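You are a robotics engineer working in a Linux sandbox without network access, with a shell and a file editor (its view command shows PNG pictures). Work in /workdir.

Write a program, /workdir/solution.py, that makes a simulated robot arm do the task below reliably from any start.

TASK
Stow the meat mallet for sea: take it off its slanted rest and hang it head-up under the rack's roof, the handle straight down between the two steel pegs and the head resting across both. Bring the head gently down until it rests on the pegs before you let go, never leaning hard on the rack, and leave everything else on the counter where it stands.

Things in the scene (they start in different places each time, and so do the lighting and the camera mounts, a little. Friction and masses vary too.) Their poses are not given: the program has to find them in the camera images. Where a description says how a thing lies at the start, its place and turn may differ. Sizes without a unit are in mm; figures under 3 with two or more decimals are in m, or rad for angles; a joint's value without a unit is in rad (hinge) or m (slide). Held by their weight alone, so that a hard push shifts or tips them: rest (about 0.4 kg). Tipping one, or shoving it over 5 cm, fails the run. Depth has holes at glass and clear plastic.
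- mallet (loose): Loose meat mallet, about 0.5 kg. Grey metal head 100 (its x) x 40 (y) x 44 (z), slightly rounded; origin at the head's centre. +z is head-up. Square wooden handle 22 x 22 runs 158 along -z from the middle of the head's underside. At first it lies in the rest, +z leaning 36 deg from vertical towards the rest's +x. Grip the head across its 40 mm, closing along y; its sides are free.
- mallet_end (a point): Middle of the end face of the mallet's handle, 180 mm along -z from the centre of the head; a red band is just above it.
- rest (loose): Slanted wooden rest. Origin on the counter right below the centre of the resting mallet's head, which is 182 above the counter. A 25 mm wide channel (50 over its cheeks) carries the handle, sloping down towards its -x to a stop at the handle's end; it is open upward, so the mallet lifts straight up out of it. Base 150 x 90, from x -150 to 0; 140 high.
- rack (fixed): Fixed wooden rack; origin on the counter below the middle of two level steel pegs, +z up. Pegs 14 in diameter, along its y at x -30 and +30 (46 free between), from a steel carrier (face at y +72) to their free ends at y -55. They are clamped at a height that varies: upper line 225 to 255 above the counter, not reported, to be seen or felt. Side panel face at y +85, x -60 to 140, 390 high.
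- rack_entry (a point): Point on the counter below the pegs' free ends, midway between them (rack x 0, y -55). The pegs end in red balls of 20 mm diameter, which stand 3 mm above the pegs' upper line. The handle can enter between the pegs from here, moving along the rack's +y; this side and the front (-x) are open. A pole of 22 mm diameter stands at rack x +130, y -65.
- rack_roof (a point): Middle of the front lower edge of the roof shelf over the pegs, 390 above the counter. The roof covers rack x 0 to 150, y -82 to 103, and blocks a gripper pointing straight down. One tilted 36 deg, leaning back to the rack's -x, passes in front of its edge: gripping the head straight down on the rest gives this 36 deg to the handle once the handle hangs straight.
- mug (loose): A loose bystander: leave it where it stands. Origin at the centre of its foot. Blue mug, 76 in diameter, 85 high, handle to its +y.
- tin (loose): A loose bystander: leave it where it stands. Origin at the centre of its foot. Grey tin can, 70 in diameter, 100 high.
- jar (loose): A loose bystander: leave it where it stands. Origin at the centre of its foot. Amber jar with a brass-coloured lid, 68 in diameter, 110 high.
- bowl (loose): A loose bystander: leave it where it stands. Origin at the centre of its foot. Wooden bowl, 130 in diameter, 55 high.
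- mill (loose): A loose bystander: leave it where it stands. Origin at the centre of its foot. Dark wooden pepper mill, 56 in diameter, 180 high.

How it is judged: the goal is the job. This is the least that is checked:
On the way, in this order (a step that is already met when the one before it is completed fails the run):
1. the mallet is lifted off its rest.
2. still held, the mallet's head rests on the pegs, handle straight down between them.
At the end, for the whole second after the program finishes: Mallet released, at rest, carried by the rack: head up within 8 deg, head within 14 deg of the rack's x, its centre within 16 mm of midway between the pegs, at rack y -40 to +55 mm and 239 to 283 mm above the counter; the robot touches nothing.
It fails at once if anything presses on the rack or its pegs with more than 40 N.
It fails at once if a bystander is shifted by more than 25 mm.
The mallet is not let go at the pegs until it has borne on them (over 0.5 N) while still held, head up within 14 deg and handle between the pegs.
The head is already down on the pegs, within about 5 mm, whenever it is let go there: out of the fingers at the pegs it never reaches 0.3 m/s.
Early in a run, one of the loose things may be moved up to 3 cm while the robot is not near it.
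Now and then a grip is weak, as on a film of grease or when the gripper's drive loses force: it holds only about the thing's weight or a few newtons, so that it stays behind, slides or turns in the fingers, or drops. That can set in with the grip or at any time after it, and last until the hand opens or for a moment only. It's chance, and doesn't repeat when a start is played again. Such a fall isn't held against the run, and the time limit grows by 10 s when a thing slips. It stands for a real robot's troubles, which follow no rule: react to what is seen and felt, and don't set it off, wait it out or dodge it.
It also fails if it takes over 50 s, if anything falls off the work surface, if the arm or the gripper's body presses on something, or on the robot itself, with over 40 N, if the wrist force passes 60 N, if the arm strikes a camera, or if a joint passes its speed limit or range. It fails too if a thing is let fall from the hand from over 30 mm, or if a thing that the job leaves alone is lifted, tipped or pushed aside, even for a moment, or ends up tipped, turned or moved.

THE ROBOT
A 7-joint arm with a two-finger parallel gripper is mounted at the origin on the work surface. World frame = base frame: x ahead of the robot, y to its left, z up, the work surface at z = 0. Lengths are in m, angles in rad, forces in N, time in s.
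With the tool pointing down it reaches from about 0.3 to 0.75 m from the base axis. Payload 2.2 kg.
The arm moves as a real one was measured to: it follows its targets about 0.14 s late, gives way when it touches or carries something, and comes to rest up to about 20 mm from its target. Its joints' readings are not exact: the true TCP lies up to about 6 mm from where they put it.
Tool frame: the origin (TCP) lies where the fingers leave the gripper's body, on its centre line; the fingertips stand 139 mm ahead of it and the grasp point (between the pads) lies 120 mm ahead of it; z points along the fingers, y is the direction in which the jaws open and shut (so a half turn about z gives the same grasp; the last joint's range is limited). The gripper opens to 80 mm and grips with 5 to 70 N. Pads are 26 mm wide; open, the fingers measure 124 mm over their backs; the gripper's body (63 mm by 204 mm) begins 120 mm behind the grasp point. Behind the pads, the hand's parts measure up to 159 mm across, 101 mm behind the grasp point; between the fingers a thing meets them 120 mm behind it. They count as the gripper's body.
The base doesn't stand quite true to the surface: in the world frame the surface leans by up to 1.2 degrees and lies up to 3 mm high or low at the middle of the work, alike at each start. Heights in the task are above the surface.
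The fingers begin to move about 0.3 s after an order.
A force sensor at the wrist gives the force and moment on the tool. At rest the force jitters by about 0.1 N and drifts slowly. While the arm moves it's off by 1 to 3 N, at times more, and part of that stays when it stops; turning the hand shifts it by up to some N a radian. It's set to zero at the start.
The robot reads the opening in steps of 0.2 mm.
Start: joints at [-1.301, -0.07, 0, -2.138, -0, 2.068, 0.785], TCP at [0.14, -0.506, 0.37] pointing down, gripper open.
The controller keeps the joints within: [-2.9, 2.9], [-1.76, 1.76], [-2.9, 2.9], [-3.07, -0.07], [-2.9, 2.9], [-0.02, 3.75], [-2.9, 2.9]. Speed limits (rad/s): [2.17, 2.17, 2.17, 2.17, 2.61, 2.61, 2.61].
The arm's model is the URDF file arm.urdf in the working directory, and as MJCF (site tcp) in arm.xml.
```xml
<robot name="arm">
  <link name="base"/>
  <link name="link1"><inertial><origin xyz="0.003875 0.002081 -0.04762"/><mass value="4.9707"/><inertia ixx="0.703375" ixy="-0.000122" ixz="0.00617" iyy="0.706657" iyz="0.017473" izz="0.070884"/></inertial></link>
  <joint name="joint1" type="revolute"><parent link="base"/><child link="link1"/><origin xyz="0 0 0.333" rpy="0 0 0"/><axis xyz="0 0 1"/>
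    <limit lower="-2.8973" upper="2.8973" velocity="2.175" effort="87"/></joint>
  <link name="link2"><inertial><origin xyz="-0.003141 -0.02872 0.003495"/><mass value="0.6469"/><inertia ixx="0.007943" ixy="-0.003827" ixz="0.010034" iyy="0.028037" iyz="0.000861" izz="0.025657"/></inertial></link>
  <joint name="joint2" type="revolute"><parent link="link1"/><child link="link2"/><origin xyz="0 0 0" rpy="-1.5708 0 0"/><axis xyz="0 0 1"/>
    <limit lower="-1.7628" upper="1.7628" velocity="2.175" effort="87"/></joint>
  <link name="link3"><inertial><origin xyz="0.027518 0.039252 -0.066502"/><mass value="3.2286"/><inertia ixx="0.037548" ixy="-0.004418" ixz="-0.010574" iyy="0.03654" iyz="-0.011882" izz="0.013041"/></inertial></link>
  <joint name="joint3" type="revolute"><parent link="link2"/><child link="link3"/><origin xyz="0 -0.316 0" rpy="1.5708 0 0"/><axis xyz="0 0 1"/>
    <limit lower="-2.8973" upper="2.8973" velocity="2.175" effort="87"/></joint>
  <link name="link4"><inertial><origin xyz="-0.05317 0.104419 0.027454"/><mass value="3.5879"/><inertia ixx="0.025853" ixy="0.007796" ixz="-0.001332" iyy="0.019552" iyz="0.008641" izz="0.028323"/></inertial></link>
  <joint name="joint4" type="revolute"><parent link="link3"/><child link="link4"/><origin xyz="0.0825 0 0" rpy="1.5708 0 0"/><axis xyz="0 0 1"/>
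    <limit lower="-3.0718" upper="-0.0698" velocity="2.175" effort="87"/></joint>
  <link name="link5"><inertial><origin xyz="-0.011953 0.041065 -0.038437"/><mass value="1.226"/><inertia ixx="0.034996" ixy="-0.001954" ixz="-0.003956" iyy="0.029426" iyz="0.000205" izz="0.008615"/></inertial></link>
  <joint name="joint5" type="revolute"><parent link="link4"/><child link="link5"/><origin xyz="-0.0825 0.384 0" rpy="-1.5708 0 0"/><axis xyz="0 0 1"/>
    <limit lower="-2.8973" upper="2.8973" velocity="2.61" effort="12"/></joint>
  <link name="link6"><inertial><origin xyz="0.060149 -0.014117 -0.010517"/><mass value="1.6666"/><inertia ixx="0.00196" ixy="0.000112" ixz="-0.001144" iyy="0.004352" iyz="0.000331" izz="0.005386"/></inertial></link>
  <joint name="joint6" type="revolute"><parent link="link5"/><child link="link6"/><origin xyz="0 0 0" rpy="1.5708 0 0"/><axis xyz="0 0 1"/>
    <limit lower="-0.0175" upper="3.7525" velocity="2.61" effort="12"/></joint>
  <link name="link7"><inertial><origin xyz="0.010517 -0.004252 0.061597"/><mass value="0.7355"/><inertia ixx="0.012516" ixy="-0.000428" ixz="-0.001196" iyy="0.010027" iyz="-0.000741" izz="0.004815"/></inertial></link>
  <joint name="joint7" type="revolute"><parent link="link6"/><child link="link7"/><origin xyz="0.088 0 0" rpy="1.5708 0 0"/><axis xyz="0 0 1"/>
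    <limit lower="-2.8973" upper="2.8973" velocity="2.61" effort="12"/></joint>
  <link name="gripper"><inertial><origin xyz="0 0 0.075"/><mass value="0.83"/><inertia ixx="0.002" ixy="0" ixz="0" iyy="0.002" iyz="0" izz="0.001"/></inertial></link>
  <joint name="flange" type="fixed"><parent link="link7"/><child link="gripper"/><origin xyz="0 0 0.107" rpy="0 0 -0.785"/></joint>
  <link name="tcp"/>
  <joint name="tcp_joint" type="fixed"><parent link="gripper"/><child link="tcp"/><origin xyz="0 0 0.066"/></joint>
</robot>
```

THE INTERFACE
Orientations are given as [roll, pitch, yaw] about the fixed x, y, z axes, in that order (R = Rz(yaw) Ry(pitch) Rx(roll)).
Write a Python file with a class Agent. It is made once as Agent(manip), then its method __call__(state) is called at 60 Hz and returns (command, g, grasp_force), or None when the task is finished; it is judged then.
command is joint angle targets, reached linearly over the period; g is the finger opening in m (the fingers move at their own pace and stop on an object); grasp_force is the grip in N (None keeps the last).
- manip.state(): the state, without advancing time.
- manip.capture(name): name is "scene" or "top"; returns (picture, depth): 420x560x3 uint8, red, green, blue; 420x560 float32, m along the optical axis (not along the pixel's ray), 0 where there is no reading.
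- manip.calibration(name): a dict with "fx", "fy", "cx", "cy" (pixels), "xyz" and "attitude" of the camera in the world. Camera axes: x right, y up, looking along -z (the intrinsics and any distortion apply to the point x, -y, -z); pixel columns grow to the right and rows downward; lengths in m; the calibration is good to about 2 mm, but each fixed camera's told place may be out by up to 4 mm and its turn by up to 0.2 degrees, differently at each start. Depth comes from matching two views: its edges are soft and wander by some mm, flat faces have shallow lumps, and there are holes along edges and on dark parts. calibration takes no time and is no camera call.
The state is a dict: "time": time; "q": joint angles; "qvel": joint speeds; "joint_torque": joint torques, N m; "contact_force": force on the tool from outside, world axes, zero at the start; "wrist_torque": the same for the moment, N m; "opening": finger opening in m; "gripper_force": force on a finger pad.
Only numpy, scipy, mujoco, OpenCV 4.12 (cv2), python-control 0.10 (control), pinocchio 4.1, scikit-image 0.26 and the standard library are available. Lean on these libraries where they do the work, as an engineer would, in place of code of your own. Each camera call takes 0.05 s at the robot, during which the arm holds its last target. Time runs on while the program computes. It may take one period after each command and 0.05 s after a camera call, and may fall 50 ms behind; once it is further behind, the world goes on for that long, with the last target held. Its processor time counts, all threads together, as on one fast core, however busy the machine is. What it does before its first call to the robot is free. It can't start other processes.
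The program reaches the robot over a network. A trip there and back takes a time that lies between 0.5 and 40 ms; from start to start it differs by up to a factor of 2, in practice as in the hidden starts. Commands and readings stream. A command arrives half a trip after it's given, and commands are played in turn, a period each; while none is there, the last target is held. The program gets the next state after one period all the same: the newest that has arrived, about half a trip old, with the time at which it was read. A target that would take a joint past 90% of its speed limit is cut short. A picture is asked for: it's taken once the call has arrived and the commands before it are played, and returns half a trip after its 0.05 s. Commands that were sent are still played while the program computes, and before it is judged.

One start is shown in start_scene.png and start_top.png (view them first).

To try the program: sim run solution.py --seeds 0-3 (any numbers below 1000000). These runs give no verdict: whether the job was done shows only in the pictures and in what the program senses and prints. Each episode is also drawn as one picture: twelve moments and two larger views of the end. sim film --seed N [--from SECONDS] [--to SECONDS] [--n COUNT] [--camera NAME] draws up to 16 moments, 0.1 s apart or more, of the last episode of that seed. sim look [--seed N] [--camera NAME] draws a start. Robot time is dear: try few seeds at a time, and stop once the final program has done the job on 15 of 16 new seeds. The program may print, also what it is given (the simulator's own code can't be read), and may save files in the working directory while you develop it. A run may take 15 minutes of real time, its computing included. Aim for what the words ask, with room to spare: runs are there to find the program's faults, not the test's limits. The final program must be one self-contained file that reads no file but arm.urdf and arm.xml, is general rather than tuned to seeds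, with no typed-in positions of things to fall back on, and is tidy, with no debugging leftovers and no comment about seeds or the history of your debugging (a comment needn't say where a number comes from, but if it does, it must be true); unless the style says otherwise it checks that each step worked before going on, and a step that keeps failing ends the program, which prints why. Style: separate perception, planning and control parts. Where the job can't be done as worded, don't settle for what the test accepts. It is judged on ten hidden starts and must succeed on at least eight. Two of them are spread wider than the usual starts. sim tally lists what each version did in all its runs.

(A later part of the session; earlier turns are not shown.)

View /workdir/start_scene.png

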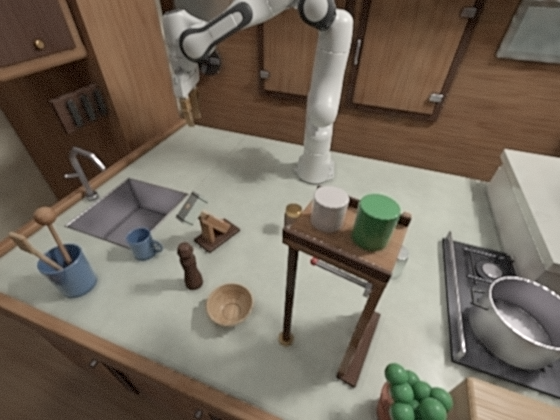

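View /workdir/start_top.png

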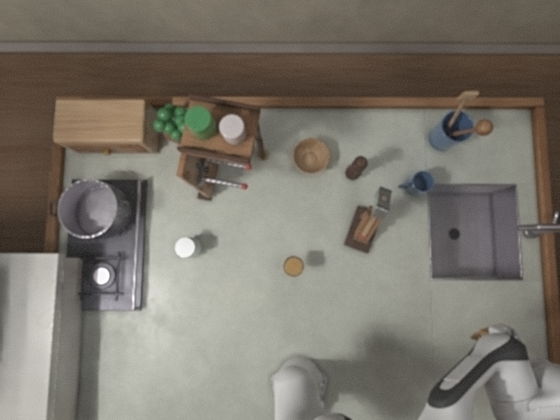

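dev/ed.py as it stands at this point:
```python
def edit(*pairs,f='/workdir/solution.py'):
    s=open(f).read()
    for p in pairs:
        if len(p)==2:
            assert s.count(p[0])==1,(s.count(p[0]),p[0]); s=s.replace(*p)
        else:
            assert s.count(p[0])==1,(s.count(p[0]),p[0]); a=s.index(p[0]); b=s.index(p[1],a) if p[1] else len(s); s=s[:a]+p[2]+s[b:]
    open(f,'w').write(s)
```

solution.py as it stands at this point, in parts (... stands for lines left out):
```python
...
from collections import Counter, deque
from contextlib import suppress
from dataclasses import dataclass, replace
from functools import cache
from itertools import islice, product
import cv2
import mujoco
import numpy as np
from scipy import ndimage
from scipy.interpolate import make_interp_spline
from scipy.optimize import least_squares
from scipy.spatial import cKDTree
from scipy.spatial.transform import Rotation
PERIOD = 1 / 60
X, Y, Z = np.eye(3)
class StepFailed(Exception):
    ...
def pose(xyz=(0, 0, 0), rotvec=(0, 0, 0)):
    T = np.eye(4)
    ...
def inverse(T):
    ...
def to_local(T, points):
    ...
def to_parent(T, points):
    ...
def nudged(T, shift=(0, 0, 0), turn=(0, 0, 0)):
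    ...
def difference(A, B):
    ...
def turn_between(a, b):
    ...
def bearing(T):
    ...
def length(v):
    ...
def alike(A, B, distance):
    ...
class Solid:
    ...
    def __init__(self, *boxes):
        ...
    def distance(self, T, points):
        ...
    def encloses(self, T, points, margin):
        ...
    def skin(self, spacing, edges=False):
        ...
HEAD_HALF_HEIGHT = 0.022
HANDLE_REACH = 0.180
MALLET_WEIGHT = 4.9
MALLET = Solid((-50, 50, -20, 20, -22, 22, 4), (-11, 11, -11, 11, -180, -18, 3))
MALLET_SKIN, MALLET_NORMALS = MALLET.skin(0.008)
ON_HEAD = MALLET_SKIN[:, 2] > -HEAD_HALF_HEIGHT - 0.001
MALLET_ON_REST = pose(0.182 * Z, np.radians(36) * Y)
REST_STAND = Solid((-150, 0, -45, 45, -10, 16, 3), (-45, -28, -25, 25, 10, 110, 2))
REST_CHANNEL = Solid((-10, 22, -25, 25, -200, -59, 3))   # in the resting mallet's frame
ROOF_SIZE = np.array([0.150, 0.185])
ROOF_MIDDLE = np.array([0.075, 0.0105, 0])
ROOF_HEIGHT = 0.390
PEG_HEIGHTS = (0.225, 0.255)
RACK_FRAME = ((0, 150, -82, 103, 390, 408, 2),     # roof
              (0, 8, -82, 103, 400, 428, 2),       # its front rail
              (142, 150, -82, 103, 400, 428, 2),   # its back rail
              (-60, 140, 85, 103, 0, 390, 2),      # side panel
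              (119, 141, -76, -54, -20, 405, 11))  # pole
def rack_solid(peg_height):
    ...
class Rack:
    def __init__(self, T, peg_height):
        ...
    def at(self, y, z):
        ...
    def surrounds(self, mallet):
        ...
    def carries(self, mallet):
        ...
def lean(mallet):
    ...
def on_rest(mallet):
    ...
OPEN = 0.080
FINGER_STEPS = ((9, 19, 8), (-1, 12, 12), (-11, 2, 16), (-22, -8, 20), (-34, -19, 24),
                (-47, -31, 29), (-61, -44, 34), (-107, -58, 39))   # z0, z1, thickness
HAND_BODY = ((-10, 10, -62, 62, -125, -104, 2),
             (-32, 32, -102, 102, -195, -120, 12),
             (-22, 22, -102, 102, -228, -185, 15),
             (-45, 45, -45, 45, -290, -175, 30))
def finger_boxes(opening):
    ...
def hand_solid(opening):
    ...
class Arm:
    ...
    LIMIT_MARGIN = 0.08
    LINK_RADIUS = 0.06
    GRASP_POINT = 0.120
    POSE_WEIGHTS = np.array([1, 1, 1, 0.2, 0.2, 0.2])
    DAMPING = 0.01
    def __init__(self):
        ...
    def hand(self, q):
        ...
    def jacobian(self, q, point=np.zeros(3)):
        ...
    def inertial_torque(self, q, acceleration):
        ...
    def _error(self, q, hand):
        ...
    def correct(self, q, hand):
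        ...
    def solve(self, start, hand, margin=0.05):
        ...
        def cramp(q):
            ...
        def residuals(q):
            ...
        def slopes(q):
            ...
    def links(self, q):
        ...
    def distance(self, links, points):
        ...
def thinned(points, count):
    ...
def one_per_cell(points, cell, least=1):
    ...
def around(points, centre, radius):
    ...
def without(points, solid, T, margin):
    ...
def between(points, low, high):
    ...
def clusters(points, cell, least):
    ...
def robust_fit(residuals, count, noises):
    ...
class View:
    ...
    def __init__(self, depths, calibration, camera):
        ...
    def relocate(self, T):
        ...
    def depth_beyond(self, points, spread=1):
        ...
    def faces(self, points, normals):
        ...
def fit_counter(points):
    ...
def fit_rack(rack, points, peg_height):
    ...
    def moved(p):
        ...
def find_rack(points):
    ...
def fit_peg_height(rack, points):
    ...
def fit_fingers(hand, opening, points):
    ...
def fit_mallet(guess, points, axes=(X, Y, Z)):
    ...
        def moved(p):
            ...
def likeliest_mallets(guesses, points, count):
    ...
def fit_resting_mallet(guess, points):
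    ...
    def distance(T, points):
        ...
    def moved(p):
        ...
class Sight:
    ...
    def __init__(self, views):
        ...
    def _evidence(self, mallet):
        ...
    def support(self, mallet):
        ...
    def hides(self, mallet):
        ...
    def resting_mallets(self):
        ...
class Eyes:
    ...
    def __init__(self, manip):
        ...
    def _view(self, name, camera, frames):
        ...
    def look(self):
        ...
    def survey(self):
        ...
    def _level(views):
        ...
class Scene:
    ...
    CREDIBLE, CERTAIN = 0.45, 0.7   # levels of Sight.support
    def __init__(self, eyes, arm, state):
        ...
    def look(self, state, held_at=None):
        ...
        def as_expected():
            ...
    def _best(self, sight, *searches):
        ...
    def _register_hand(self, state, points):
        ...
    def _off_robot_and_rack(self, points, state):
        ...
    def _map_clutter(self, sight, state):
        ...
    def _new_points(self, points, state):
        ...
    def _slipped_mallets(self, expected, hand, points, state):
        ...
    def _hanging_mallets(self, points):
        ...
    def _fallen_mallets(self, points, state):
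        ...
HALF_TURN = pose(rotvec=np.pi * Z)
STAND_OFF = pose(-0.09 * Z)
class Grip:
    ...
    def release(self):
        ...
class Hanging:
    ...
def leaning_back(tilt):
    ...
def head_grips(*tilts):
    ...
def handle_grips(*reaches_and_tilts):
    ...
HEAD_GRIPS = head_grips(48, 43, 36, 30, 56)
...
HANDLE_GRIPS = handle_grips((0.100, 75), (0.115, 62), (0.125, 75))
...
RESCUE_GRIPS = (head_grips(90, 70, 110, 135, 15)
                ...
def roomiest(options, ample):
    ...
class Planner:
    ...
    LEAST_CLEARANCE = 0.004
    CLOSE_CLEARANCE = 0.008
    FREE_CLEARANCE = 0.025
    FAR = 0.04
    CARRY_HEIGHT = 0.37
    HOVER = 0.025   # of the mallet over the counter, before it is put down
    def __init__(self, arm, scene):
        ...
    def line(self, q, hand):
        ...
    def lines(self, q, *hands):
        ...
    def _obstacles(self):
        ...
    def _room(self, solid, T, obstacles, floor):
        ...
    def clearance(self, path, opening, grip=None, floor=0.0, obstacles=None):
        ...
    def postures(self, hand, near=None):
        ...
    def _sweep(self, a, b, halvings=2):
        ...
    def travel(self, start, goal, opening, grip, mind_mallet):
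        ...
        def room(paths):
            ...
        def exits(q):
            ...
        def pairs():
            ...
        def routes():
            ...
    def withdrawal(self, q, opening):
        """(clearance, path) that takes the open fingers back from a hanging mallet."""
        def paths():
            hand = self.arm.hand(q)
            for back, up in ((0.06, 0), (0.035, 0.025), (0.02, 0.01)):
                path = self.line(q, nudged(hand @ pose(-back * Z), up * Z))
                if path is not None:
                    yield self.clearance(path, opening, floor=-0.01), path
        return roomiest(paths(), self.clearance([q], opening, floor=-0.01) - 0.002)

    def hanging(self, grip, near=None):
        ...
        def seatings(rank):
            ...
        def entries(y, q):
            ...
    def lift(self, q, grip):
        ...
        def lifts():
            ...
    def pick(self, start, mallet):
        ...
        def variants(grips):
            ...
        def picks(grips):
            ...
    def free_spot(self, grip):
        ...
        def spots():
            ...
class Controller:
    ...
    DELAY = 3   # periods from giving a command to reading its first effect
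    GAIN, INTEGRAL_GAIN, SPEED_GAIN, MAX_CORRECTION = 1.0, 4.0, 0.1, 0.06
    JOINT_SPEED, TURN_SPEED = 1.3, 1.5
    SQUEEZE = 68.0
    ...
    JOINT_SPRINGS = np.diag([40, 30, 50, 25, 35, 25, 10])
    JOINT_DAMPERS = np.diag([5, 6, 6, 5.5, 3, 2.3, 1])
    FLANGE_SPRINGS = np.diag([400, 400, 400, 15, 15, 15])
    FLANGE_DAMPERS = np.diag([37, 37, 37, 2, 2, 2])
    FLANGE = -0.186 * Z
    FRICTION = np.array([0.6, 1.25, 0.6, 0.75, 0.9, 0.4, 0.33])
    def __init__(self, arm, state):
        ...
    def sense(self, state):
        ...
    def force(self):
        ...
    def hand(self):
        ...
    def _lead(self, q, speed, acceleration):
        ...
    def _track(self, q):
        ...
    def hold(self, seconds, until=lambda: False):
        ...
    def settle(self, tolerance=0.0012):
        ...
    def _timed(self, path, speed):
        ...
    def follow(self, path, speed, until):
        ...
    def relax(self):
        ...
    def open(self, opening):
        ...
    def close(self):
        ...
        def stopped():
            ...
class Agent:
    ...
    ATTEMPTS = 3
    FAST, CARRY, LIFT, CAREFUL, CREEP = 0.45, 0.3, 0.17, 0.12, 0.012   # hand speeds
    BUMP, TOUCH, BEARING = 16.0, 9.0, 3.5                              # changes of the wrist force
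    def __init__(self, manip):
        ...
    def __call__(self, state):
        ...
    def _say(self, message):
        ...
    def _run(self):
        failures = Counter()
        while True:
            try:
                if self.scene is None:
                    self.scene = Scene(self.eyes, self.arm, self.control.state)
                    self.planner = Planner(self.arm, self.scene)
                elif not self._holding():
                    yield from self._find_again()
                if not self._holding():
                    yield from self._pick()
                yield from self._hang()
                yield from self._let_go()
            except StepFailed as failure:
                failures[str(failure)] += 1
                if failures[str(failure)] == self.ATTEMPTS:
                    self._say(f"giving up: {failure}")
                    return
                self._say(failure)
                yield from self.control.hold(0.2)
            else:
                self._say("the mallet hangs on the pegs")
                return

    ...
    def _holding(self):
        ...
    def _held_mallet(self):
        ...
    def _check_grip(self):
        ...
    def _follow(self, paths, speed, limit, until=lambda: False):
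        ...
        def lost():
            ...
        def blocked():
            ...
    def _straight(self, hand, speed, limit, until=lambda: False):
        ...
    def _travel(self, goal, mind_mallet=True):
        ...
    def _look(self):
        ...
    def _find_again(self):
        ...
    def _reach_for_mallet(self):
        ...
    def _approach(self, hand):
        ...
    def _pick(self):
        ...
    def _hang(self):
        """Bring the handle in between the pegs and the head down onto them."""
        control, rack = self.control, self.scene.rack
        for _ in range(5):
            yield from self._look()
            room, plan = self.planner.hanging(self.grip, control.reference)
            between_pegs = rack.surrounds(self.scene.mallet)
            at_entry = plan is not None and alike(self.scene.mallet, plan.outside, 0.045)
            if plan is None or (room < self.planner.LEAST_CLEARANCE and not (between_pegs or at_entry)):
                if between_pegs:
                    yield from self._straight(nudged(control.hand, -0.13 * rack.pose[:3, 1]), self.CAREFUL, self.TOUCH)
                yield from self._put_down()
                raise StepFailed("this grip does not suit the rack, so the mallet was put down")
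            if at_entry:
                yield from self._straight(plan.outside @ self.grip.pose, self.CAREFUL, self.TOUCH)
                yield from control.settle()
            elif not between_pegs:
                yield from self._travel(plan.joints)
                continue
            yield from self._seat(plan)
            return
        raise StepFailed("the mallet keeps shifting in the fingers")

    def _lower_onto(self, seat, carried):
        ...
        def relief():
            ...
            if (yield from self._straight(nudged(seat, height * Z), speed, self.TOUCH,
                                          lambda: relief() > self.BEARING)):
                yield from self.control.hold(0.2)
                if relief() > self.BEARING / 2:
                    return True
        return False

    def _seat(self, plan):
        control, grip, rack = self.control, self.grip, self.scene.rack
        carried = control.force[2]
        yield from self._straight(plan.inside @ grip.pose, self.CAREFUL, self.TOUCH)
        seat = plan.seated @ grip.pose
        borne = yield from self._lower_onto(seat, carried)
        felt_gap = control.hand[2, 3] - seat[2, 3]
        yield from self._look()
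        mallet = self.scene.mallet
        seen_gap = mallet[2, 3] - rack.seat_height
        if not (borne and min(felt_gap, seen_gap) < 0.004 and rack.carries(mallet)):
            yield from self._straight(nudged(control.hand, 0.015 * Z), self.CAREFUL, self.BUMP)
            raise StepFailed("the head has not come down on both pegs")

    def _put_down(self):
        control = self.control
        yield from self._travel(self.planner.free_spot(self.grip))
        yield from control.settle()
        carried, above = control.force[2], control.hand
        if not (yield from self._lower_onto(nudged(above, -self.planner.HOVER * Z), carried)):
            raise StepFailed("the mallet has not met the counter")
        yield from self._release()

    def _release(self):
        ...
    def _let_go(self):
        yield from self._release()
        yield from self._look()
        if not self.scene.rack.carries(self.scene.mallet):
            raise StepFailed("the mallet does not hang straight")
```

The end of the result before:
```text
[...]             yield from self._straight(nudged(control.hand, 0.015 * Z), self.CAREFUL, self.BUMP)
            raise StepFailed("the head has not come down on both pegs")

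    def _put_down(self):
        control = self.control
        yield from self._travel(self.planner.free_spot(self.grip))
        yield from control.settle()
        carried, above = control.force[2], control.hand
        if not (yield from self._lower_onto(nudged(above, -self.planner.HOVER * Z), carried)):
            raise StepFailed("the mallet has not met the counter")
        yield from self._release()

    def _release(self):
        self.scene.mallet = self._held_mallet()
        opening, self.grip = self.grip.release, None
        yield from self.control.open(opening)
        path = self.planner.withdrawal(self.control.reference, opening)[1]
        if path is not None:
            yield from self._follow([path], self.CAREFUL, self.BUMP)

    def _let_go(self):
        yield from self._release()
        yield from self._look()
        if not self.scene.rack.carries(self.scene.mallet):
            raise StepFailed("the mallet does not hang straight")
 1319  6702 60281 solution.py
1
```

```bash
cd /workdir; grep -n '^class \|^def \|^# [A-Z][a-z]*$' solution.py | awk -F'[ (:]+' '{printf "%s:%s ",$1,$3}'; echo; sed -n '1,/^# Kinematics/p' solution.py
```

```text
26:StepFailed 31:Geometry 34:pose 41:inverse 45:to_local 49:to_parent 53:nudged 60:difference 65:turn_between 70:bearing 75:length 79:alike 85:Solid 142:rack_solid 150:Rack 173:lean 177:on_rest 191:finger_boxes 199:hand_solid 204:Kinematics 207:Arm 291:Perception 294:thinned 299:one_per_cell 306:around 310:without 317:between 321:clusters 332:robust_fit 341:View 374:fit_counter 384:fit_rack 396:find_rack 411:fit_peg_height 419:fit_fingers 430:fit_mallet 444:likeliest_mallets 450:fit_resting_mallet 466:Sight 504:Eyes 550:Scene 658:Planning 666:Grip 677:Hanging 685:leaning_back 690:head_grips 694:handle_grips 709:roomiest 720:Planner 956:Control 959:Controller 1084:Task 1087:Agent 
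"""Take the meat mallet off its rest and hang it on the rack's two pegs.

The parts, in order: geometry, kinematics, perception, planning, control, task.
Poses are 4x4 matrices in the counter frame, which is the base frame levelled onto
the counter. A hand pose has the tool's axes and its origin at the grasp point.
"""
from collections import Counter, deque
from contextlib import suppress
from dataclasses import dataclass, replace
from functools import cache
from itertools import islice, product

import cv2
import mujoco
import numpy as np
from scipy import ndimage
from scipy.interpolate import make_interp_spline
from scipy.optimize import least_squares
from scipy.spatial import cKDTree
from scipy.spatial.transform import Rotation

PERIOD = 1 / 60
X, Y, Z = np.eye(3)


class StepFailed(Exception):
    """A step did not do what it should have; the message says why."""


# ---------------------------------------------------------------------------
# Geometry
# ---------------------------------------------------------------------------

def pose(xyz=(0, 0, 0), rotvec=(0, 0, 0)):
    T = np.eye(4)
    T[:3, :3] = cv2.Rodrigues(np.array(rotvec, float))[0]
    T[:3, 3] = xyz
    return T


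def inverse(T):
    return np.linalg.inv(T)


def to_local(T, points):
    return (points - T[:3, 3]) @ T[:3, :3]


def to_parent(T, points):
    return points @ T[:3, :3].T + T[:3, 3]


def nudged(T, shift=(0, 0, 0), turn=(0, 0, 0)):
    """T shifted, and turned about its own origin, along the parent's axes."""
    moved = pose(rotvec=turn) @ T
    moved[:3, 3] = T[:3, 3] + shift
    return moved


def difference(A, B):
    """The shift and turn that nudge pose A onto pose B."""
    return B[:3, 3] - A[:3, 3], Rotation.from_matrix(B[:3, :3] @ A[:3, :3].T).as_rotvec()


def turn_between(a, b):
    """The shortest turn that takes direction a to direction b."""
    return Rotation.align_vectors([b], [a])[0].as_rotvec()


def bearing(T):
    """The direction in which a pose lies from the robot's base."""
    return np.arctan2(T[1, 3], T[0, 3])


def length(v):
    return float(np.linalg.norm(v))


def alike(A, B, distance):
    """Whether two poses are turned much the same way and lie within a distance of each other."""
    shift, turn = difference(A, B)
    return length(shift) < distance and length(turn) < 0.15


class Solid:
    """A union of rounded boxes, each given in mm as (x0, x1, y0, y1, z0, z1, radius)."""

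    def __init__(self, *boxes):
        boxes = np.array(boxes, float) / 1000
        low, high = boxes[:, 0:6:2], boxes[:, 1:6:2]
        self.centre, self.half, self.radius = (low + high) / 2, (high - low) / 2, boxes[:, 6:]
        self.corners = np.vstack([self.centre + self.half * signs for signs in product((-1, 1), repeat=3)])

    def distance(self, T, points):
        """Signed distance of each point from the solid standing at T."""
        local = to_local(T, points).T
        d = np.abs(local - self.centre[:, :, None]) - (self.half - self.radius)[:, :, None]
        outside = np.sqrt((np.maximum(d, 0) ** 2).sum(1))
        return (outside + np.minimum(d.max(1), 0) - self.radius).min(0)

    def encloses(self, T, points, margin):
        """Which points lie in the solid's bounding box, widened by `margin`."""
        low, high = self.corners.min(0), self.corners.max(0)
        return (np.abs(to_local(T, points) - (low + high) / 2) < (high - low) / 2 + margin).all(1)

    def skin(self, spacing, edges=False):
        """Points spread over the boxes' outer faces, and their normals."""
        inner = slice(None) if edges else slice(1, -1)
        points, normals = [], []
        for (centre, half), axis, side in product(zip(self.centre, self.half), range(3), (-1, 1)):
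            ticks = [np.linspace(-h, h, max(round(2 * h / spacing), 2) + 1)[inner] for h in half]
            ticks[axis] = [side * half[axis]]
            face = centre + np.array(list(product(*ticks)))
            points.append(face)
            normals.append(np.tile(side * np.eye(3)[axis], (len(face), 1)))
        points, normals = np.vstack(points), np.vstack(normals)
        outer = self.distance(pose(), points + 0.001 * normals) > 0
        return points[outer], normals[outer]


HEAD_HALF_HEIGHT = 0.022
HANDLE_REACH = 0.180
MALLET_WEIGHT = 4.9
MALLET = Solid((-50, 50, -20, 20, -22, 22, 4), (-11, 11, -11, 11, -180, -18, 3))
MALLET_SKIN, MALLET_NORMALS = MALLET.skin(0.008)
ON_HEAD = MALLET_SKIN[:, 2] > -HEAD_HALF_HEIGHT - 0.001
MALLET_ON_REST = pose(0.182 * Z, np.radians(36) * Y)
REST_STAND = Solid((-150, 0, -45, 45, -10, 16, 3), (-45, -28, -25, 25, 10, 110, 2))
REST_CHANNEL = Solid((-10, 22, -25, 25, -200, -59, 3))   # in the resting mallet's frame

ROOF_SIZE = np.array([0.150, 0.185])
ROOF_MIDDLE = np.array([0.075, 0.0105, 0])
ROOF_HEIGHT = 0.390
PEG_HEIGHTS = (0.225, 0.255)
RACK_FRAME = ((0, 150, -82, 103, 390, 408, 2),     # roof
              (0, 8, -82, 103, 400, 428, 2),       # its front rail
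              (142, 150, -82, 103, 400, 428, 2),   # its back rail
              (-60, 140, 85, 103, 0, 390, 2),      # side panel
              (119, 141, -76, -54, -20, 405, 11))  # pole


def rack_solid(peg_height):
    top = 1000 * peg_height
    rods = [(x - 7, x + 7, -55, 85, top - 14, top, 7) for x in (-30, 30)]
    balls = [(x - 10, x + 10, -65, -45, top - 17, top + 3, 10) for x in (-30, 30)]
    carrier = (-45, 45, 72, 85, top - 25, top + 10, 2)
    return Solid(*RACK_FRAME, *rods, *balls, carrier)


class Rack:
    def __init__(self, T, peg_height):
        self.pose = T
        self.solid = rack_solid(peg_height)
        self.seat_height = peg_height + HEAD_HALF_HEIGHT

    def at(self, y, z):
        """The pose of a mallet that hangs straight, midway between the pegs."""
        return self.pose @ pose((0, y, z))

    def surrounds(self, mallet):
        """Whether the mallet's handle points down between the pegs."""
        x, y, z = to_local(self.pose, mallet[:3, 3])
        return abs(x) < 0.03 and -0.065 < y < 0.07 and z > self.seat_height - 0.02 and lean(mallet) < 0.6

    def carries(self, mallet):
        """Whether the mallet hangs straight, its head across both pegs and behind their balls."""
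        local = inverse(self.pose) @ mallet
        x, y, z = local[:3, 3]
        return (abs(x) < 0.014 and -0.036 < y < 0.05 and abs(z - self.seat_height) < 0.007
                and lean(mallet) < np.radians(6.5) and abs(local[1, 0]) < np.sin(np.radians(11)))


def lean(mallet):
    return np.arccos(np.clip(mallet[2, 2], -1, 1))


def on_rest(mallet):
    """Whether the mallet has the height and slant that it has in its rest."""
    return abs(mallet[2, 3] - MALLET_ON_REST[2, 3]) < 0.015 and abs(lean(mallet) - lean(MALLET_ON_REST)) < 0.15


OPEN = 0.080
FINGER_STEPS = ((9, 19, 8), (-1, 12, 12), (-11, 2, 16), (-22, -8, 20), (-34, -19, 24),
                (-47, -31, 29), (-61, -44, 34), (-107, -58, 39))   # z0, z1, thickness
HAND_BODY = ((-10, 10, -62, 62, -125, -104, 2),
             (-32, 32, -102, 102, -195, -120, 12),
             (-22, 22, -102, 102, -228, -185, 15),
             (-45, 45, -45, 45, -290, -175, 30))


def finger_boxes(opening):
    """The two wedge-shaped fingers in the hand frame, each as a stack of boxes."""
    gap = 500 * opening
    return [(-13, 13, *sorted((side * gap, side * (gap + thickness))), z0, z1, 1)
            for z0, z1, thickness in FINGER_STEPS for side in (-1, 1)]


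@cache
def hand_solid(opening):
    return Solid(*finger_boxes(opening), *HAND_BODY)


# ---------------------------------------------------------------------------
# Kinematics
```

```bash
cd /workdir/dev; python - <<'E'
from ed import edit
edit(("back from a hanging mallet","back from the mallet"),
('''                    yield from self._straight(nudged(control.hand, -0.13 * rack.pose[:3, 1]), self.CAREFUL, self.TOUCH)
''','''                    backed_out = nudged(control.hand, -0.13 * rack.pose[:3, 1])
                    yield from self._straight(backed_out, self.CAREFUL, self.TOUCH)
'''),
('''                self._say("the mallet hangs on the pegs")
''',''),
('''        if not self.scene.rack.carries(self.scene.mallet):
            raise StepFailed("the mallet does not hang straight")
''','''        rack, mallet = self.scene.rack, self.scene.mallet
        if not rack.carries(mallet):
            raise StepFailed("the mallet does not hang straight")
        x, y, z = 1000 * to_local(rack.pose, mallet[:3, 3])
        self._say(f"the mallet hangs on the pegs, {'seen' if seen else 'unseen, but left'} at rack "
                  f"x {x:.0f}, y {y:.0f}, z {z:.0f} mm, leaning {np.degrees(lean(mallet)):.1f} deg")
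'''),
('''        yield from self._release()
        yield from self._look()
''','''        yield from self._release()
        seen = yield from self._look()
'''),
("class Rack:\n",'class Rack:\n    """The rack as it was found, and where the mallet belongs in it."""\n\n'),
("def lean(mallet):\n",'def lean(mallet):\n    """The angle between head-up and the vertical."""\n'),
("    def _seat(self, plan):\n",'    def _seat(self, plan):\n        """Slide in over the pegs and lower the head until they are felt and seen to bear it."""\n'),
("    def _put_down(self):\n",'    def _put_down(self):\n        """Lay the mallet on the counter, so that it can be gripped anew."""\n'),
)
E
cd ..; rm logged.py laydown_test.py; python dev/mock.py '[0,1]' 1 none; sim run solution.py --seeds 100-105
```

```text
OK   seed 0 T 18.0 cpu 1.0 pos [  1. -17. 247.] rack [ 0.6   0.19 -0.18] rest [ 0.58 -0.07 -0.09] moved rest 0 by 0 v 1.11 {'mallet-rest': 7, 'mallet-rack': 13} 
OK   seed 1 T 17.6 cpu 1.0 pos [ -0. -17. 275.] rack [ 0.58  0.3  -0.14] rest [ 0.51 -0.19  0.13] moved rest 0 by 0 v 1.11 {'mallet-rest': 6, 'mallet-rack': 12} 
seed 100: ran (20.41 s, 0.88 s of it while the program computed)
  peaks (forces smoothed over 0.04 s; joint_speed as a share of its limit): {'wrist_N': 7.34, 'joint_speed': 0.46}
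  printed:
     19.1 s: the mallet hangs on the pegs, seen at rack x 1, y -21, z 254 mm, leaning 2.4 deg
seed 101: ran (19.0 s, 0.85 s of it while the program computed)
  peaks (forces smoothed over 0.04 s; joint_speed as a share of its limit): {'wrist_N': 7.88, 'joint_speed': 0.5}
  printed:
     17.7 s: the mallet hangs on the pegs, seen at rack x 1, y -16, z 267 mm, leaning 0.6 deg
seed 102: ran (18.26 s, 0.76 s of it while the program computed)
  peaks (forces smoothed over 0.04 s; joint_speed as a share of its limit): {'wrist_N': 7.12, 'joint_speed': 0.47}
  printed:
     16.9 s: the mallet hangs on the pegs, seen at rack x -0, y -20, z 257 mm, leaning 1.2 deg
seed 103: ran (17.82 s, 0.8 s of it while the program computed)
  peaks (forces smoothed over 0.04 s; joint_speed as a share of its limit): {'wrist_N': 5.51, 'joint_speed': 0.47}
  printed:
     16.5 s: the mallet hangs on the pegs, seen at rack x 3, y -20, z 270 mm, leaning 0.9 deg
seed 104: ran (19.42 s, 1.26 s of it while the program computed)
  peaks (forces smoothed over 0.04 s; joint_speed as a share of its limit): {'wrist_N': 7.99, 'joint_speed': 0.51}
  printed:
     18.1 s: the mallet hangs on the pegs, seen at rack x 3, y -18, z 263 mm, leaning 0.2 deg
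seed 105: ran (17.76 s, 0.79 s of it while the program computed)
  peaks (forces smoothed over 0.04 s; joint_speed as a share of its limit): {'wrist_N': 6.51, 'joint_speed': 0.49}
  printed:
     16.4 s: the mallet hangs on the pegs, seen at rack x 2, y -17, z 268 mm, leaning 1.8 deg
seed 100 drawn, picture: /workdir/pics/film_27_100.png
seed 101 drawn, picture: /workdir/pics/film_27_101.png
seed 102 drawn, picture: /workdir/pics/film_27_102.png
seed 103 drawn, picture: /workdir/pics/film_27_103.png
seed 104 drawn, picture: /workdir/pics/film_27_104.png
seed 105 drawn, picture: /workdir/pics/film_27_105.png
6 run
```

```bash
cd /workdir; sim film --seed 104 --from 11 --to 18 --n 9 --camera top; sim run solution.py --seeds 106-110
```

View /workdir/pics/film_27_100.png

```text
picture: /workdir/pics/part_0_104.png
seed 106: ran (22.57 s, 1.3 s of it while the program computed)
  peaks (forces smoothed over 0.04 s; joint_speed as a share of its limit): {'wrist_N': 6.66, 'joint_speed': 0.51}
  printed:
     21.2 s: the mallet hangs on the pegs, seen at rack x 1, y -20, z 251 mm, leaning 1.4 deg
seed 107: ran (18.26 s, 0.86 s of it while the program computed)
  peaks (forces smoothed over 0.04 s; joint_speed as a share of its limit): {'wrist_N': 5.88, 'joint_speed': 0.42}
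  printed:
     16.9 s: the mallet hangs on the pegs, seen at rack x 2, y -22, z 254 mm, leaning 0.5 deg
seed 108: ran (17.95 s, 0.8 s of it while the program computed)
  peaks (forces smoothed over 0.04 s; joint_speed as a share of its limit): {'wrist_N': 6.36, 'joint_speed': 0.43}
  printed:
     16.6 s: the mallet hangs on the pegs, seen at rack x 2, y -20, z 263 mm, leaning 0.3 deg
seed 109: ran (17.77 s, 0.82 s of it while the program computed)
  peaks (forces smoothed over 0.04 s; joint_speed as a share of its limit): {'wrist_N': 7.94, 'joint_speed': 0.44}
  printed:
     16.5 s: the mallet hangs on the pegs, seen at rack x 2, y -19, z 263 mm, leaning 1.5 deg
seed 110: ran (18.32 s, 0.74 s of it while the program computed)
  peaks (forces smoothed over 0.04 s; joint_speed as a share of its limit): {'wrist_N': 8.3, 'joint_speed': 0.42}
  printed:
     17.0 s: the mallet hangs on the pegs, seen at rack x 1, y -19, z 255 mm, leaning 0.7 deg
seed 106 drawn, picture: /workdir/pics/film_32_106.png
seed 107 drawn, picture: /workdir/pics/film_32_107.png
seed 108 drawn, picture: /workdir/pics/film_32_108.png
seed 109 drawn, picture: /workdir/pics/film_32_109.png
seed 110 drawn, picture: /workdir/pics/film_32_110.png
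5 run
```

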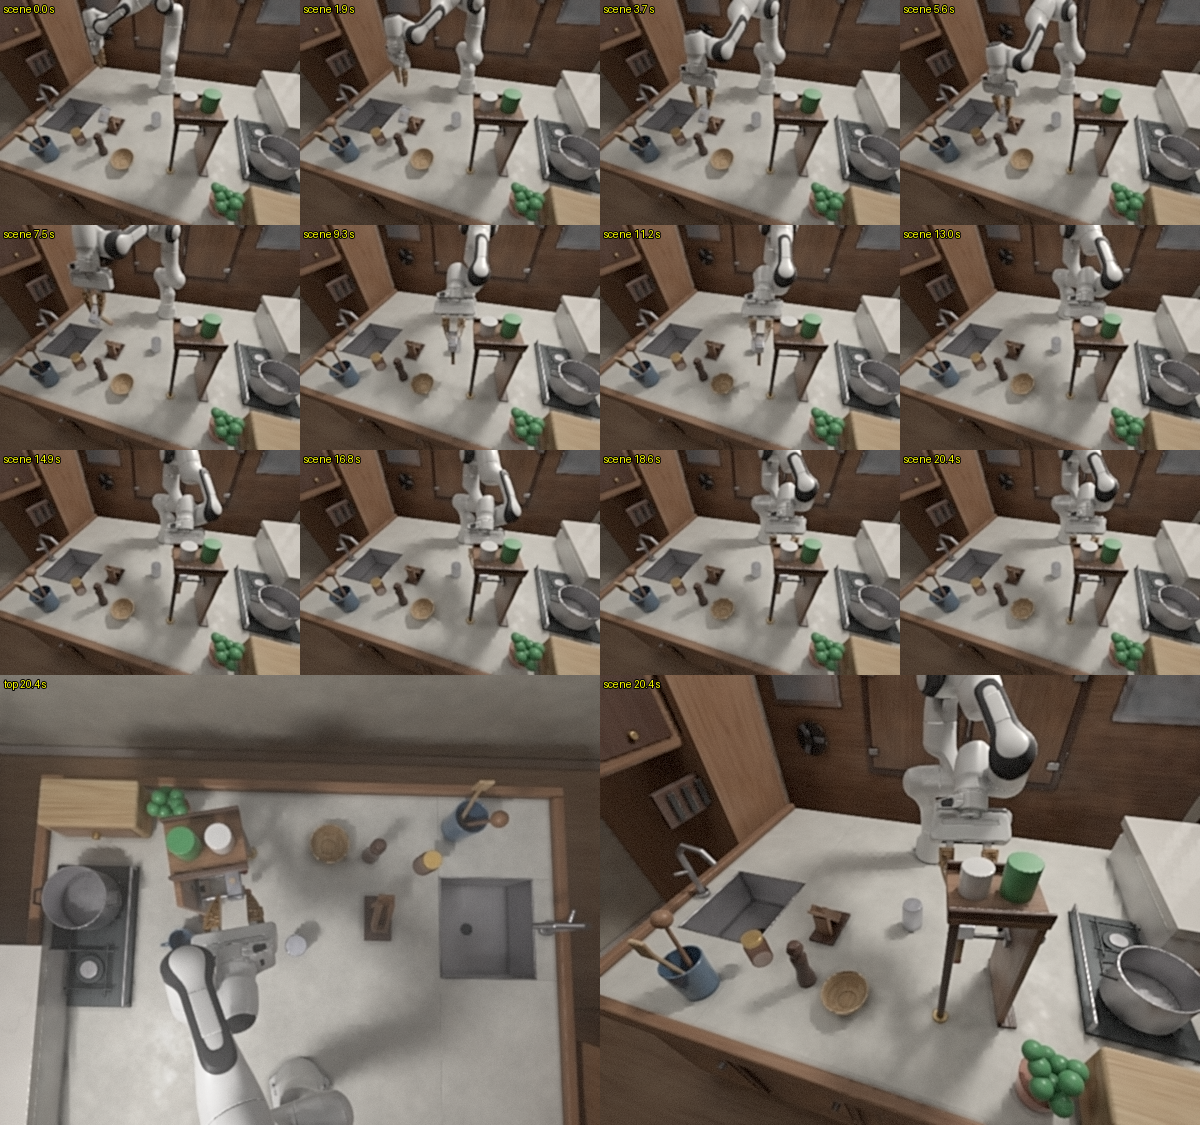

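View /workdir/pics/part_0_104.png

```bash
cd /workdir; sim run solution.py --seeds 111-115
```

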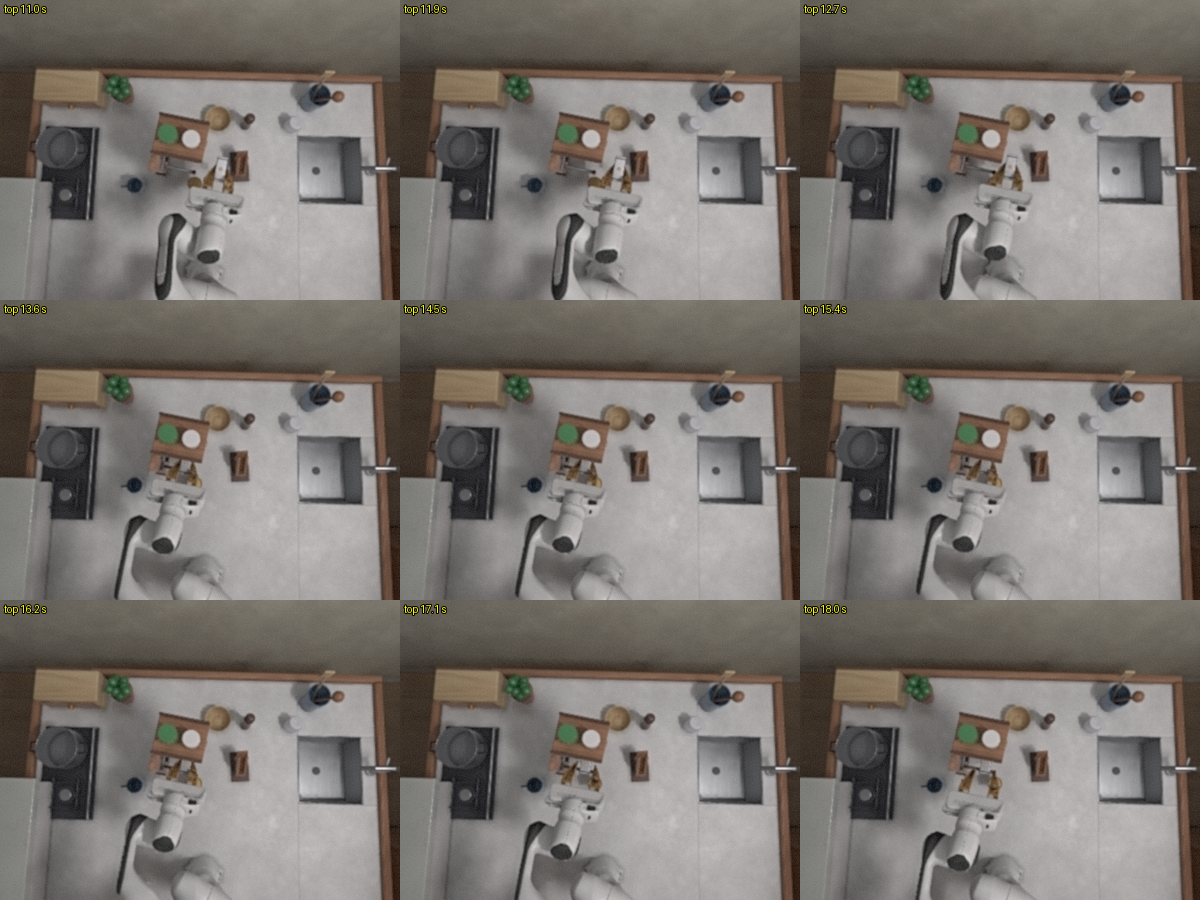

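```text
seed 111: ran (18.48 s, 0.91 s of it while the program computed)
  peaks (forces smoothed over 0.04 s; joint_speed as a share of its limit): {'wrist_N': 6.95, 'joint_speed': 0.42}
  printed:
     17.2 s: the mallet hangs on the pegs, seen at rack x 1, y -16, z 267 mm, leaning 1.5 deg
seed 112: ran (18.53 s, 1.07 s of it while the program computed)
  peaks (forces smoothed over 0.04 s; joint_speed as a share of its limit): {'wrist_N': 7.6, 'joint_speed': 0.42}
  printed:
     17.2 s: the mallet hangs on the pegs, seen at rack x 2, y -18, z 272 mm, leaning 1.1 deg
seed 113: ran (21.38 s, 1.35 s of it while the program computed)
  peaks (forces smoothed over 0.04 s; joint_speed as a share of its limit): {'wrist_N': 7.64, 'joint_speed': 0.51}
  printed:
     20.1 s: the mallet hangs on the pegs, seen at rack x 0, y -20, z 265 mm, leaning 0.1 deg
seed 114: ran (18.34 s, 1.01 s of it while the program computed)
  peaks (forces smoothed over 0.04 s; joint_speed as a share of its limit): {'wrist_N': 7.81, 'joint_speed': 0.45}
  printed:
     17.0 s: the mallet hangs on the pegs, seen at rack x 3, y -21, z 247 mm, leaning 0.6 deg
seed 115: ran (17.0 s, 0.78 s of it while the program computed)
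  peaks (forces smoothed over 0.04 s; joint_speed as a share of its limit): {'wrist_N': 8.06, 'joint_speed': 0.46}
  printed:
     15.7 s: the mallet hangs on the pegs, seen at rack x 3, y -19, z 252 mm, leaning 0.8 deg
seed 111 drawn, picture: /workdir/pics/film_37_111.png
seed 112 drawn, picture: /workdir/pics/film_37_112.png
seed 113 drawn, picture: /workdir/pics/film_37_113.png
seed 114 drawn, picture: /workdir/pics/film_37_114.png
seed 115 drawn, picture: /workdir/pics/film_37_115.png
5 run
```

```bash
cd /workdir; python - <<'E'
import cv2,glob,numpy as np
T=[]
for s in range(100,116):
    im=cv2.imread(glob.glob('pics/film_*_%d.png'%s)[0])
    a=cv2.resize(im[70:210,50:250],(300,210),interpolation=cv2.INTER_CUBIC); b=cv2.resize(im[675+140:675+420,700:1100],(300,210),interpolation=cv2.INTER_AREA); c=im[675+95:675+305,140:460]
    t=np.hstack([a,b,c]); cv2.putText(t,str(s),(4,20),0,.7,(0,255,255),2); T.append(t)
cv2.imwrite('pics/ends.png',np.vstack([np.hstack(T[i:i+2]) for i in range(0,16,2)]))
E
sim tally; grep -n -i 'seed\|debug\|pickle\|open(' solution.py
```

View /workdir/pics/ends.png

```text
version 1, grab.py: 8 runs, on seeds 0-7; peak wrist force 0 N, highest fall 0 mm, largest shift of a thing to be left alone 0 mm
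version 2, proto.py: 1 runs, on seeds 2; peak wrist force 5 N, highest fall 0 mm, largest shift of a thing to be left alone 0 mm
version 3, logged.py: 4 runs, on seeds 3-6; peak wrist force 11 N, highest fall 0 mm, largest shift of a thing to be left alone 0 mm
version 4, logged.py: 6 runs, on seeds 5,7-11; peak wrist force 8 N, highest fall 0 mm, largest shift of a thing to be left alone 0 mm
version 5, laydown_test.py: 2 runs, on seeds 0,7; peak wrist force 8 N, highest fall 7 mm, largest shift of a thing to be left alone 0 mm
version 6, solution.py as it stands: 16 runs, on seeds 100-115; peak wrist force 8 N, highest fall 0 mm, largest shift of a thing to be left alone 0 mm
1071:    def open(self, opening):
1199:            yield from self.control.open(opening)
1245:            yield from control.open(grip.release)
1315:        yield from self.control.open(opening)
```

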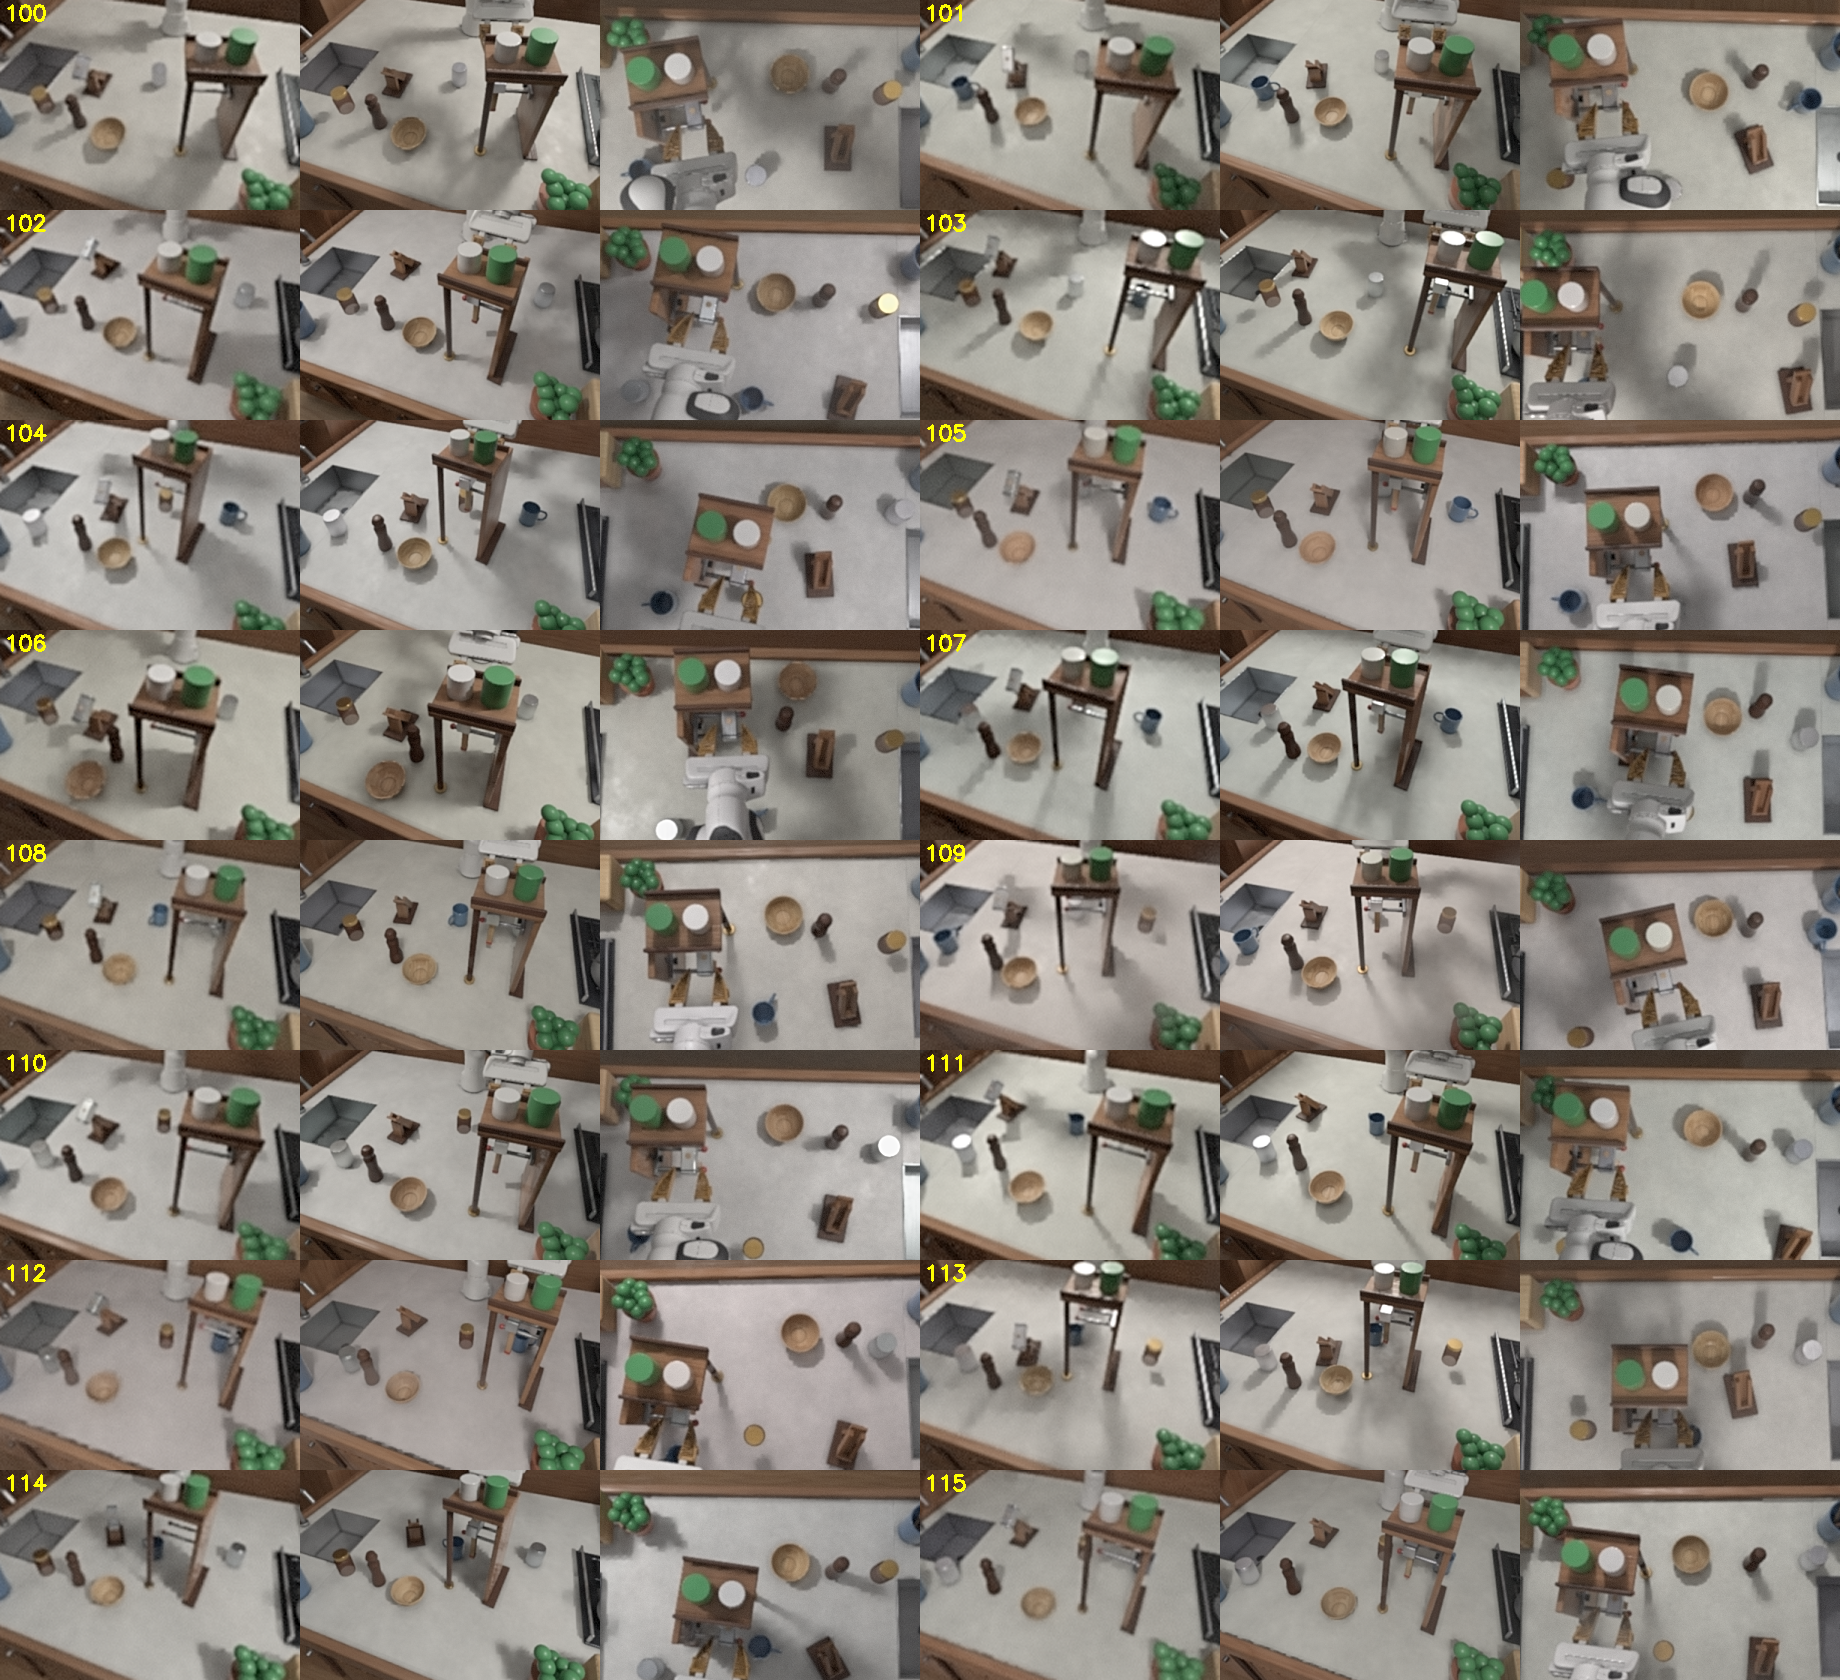

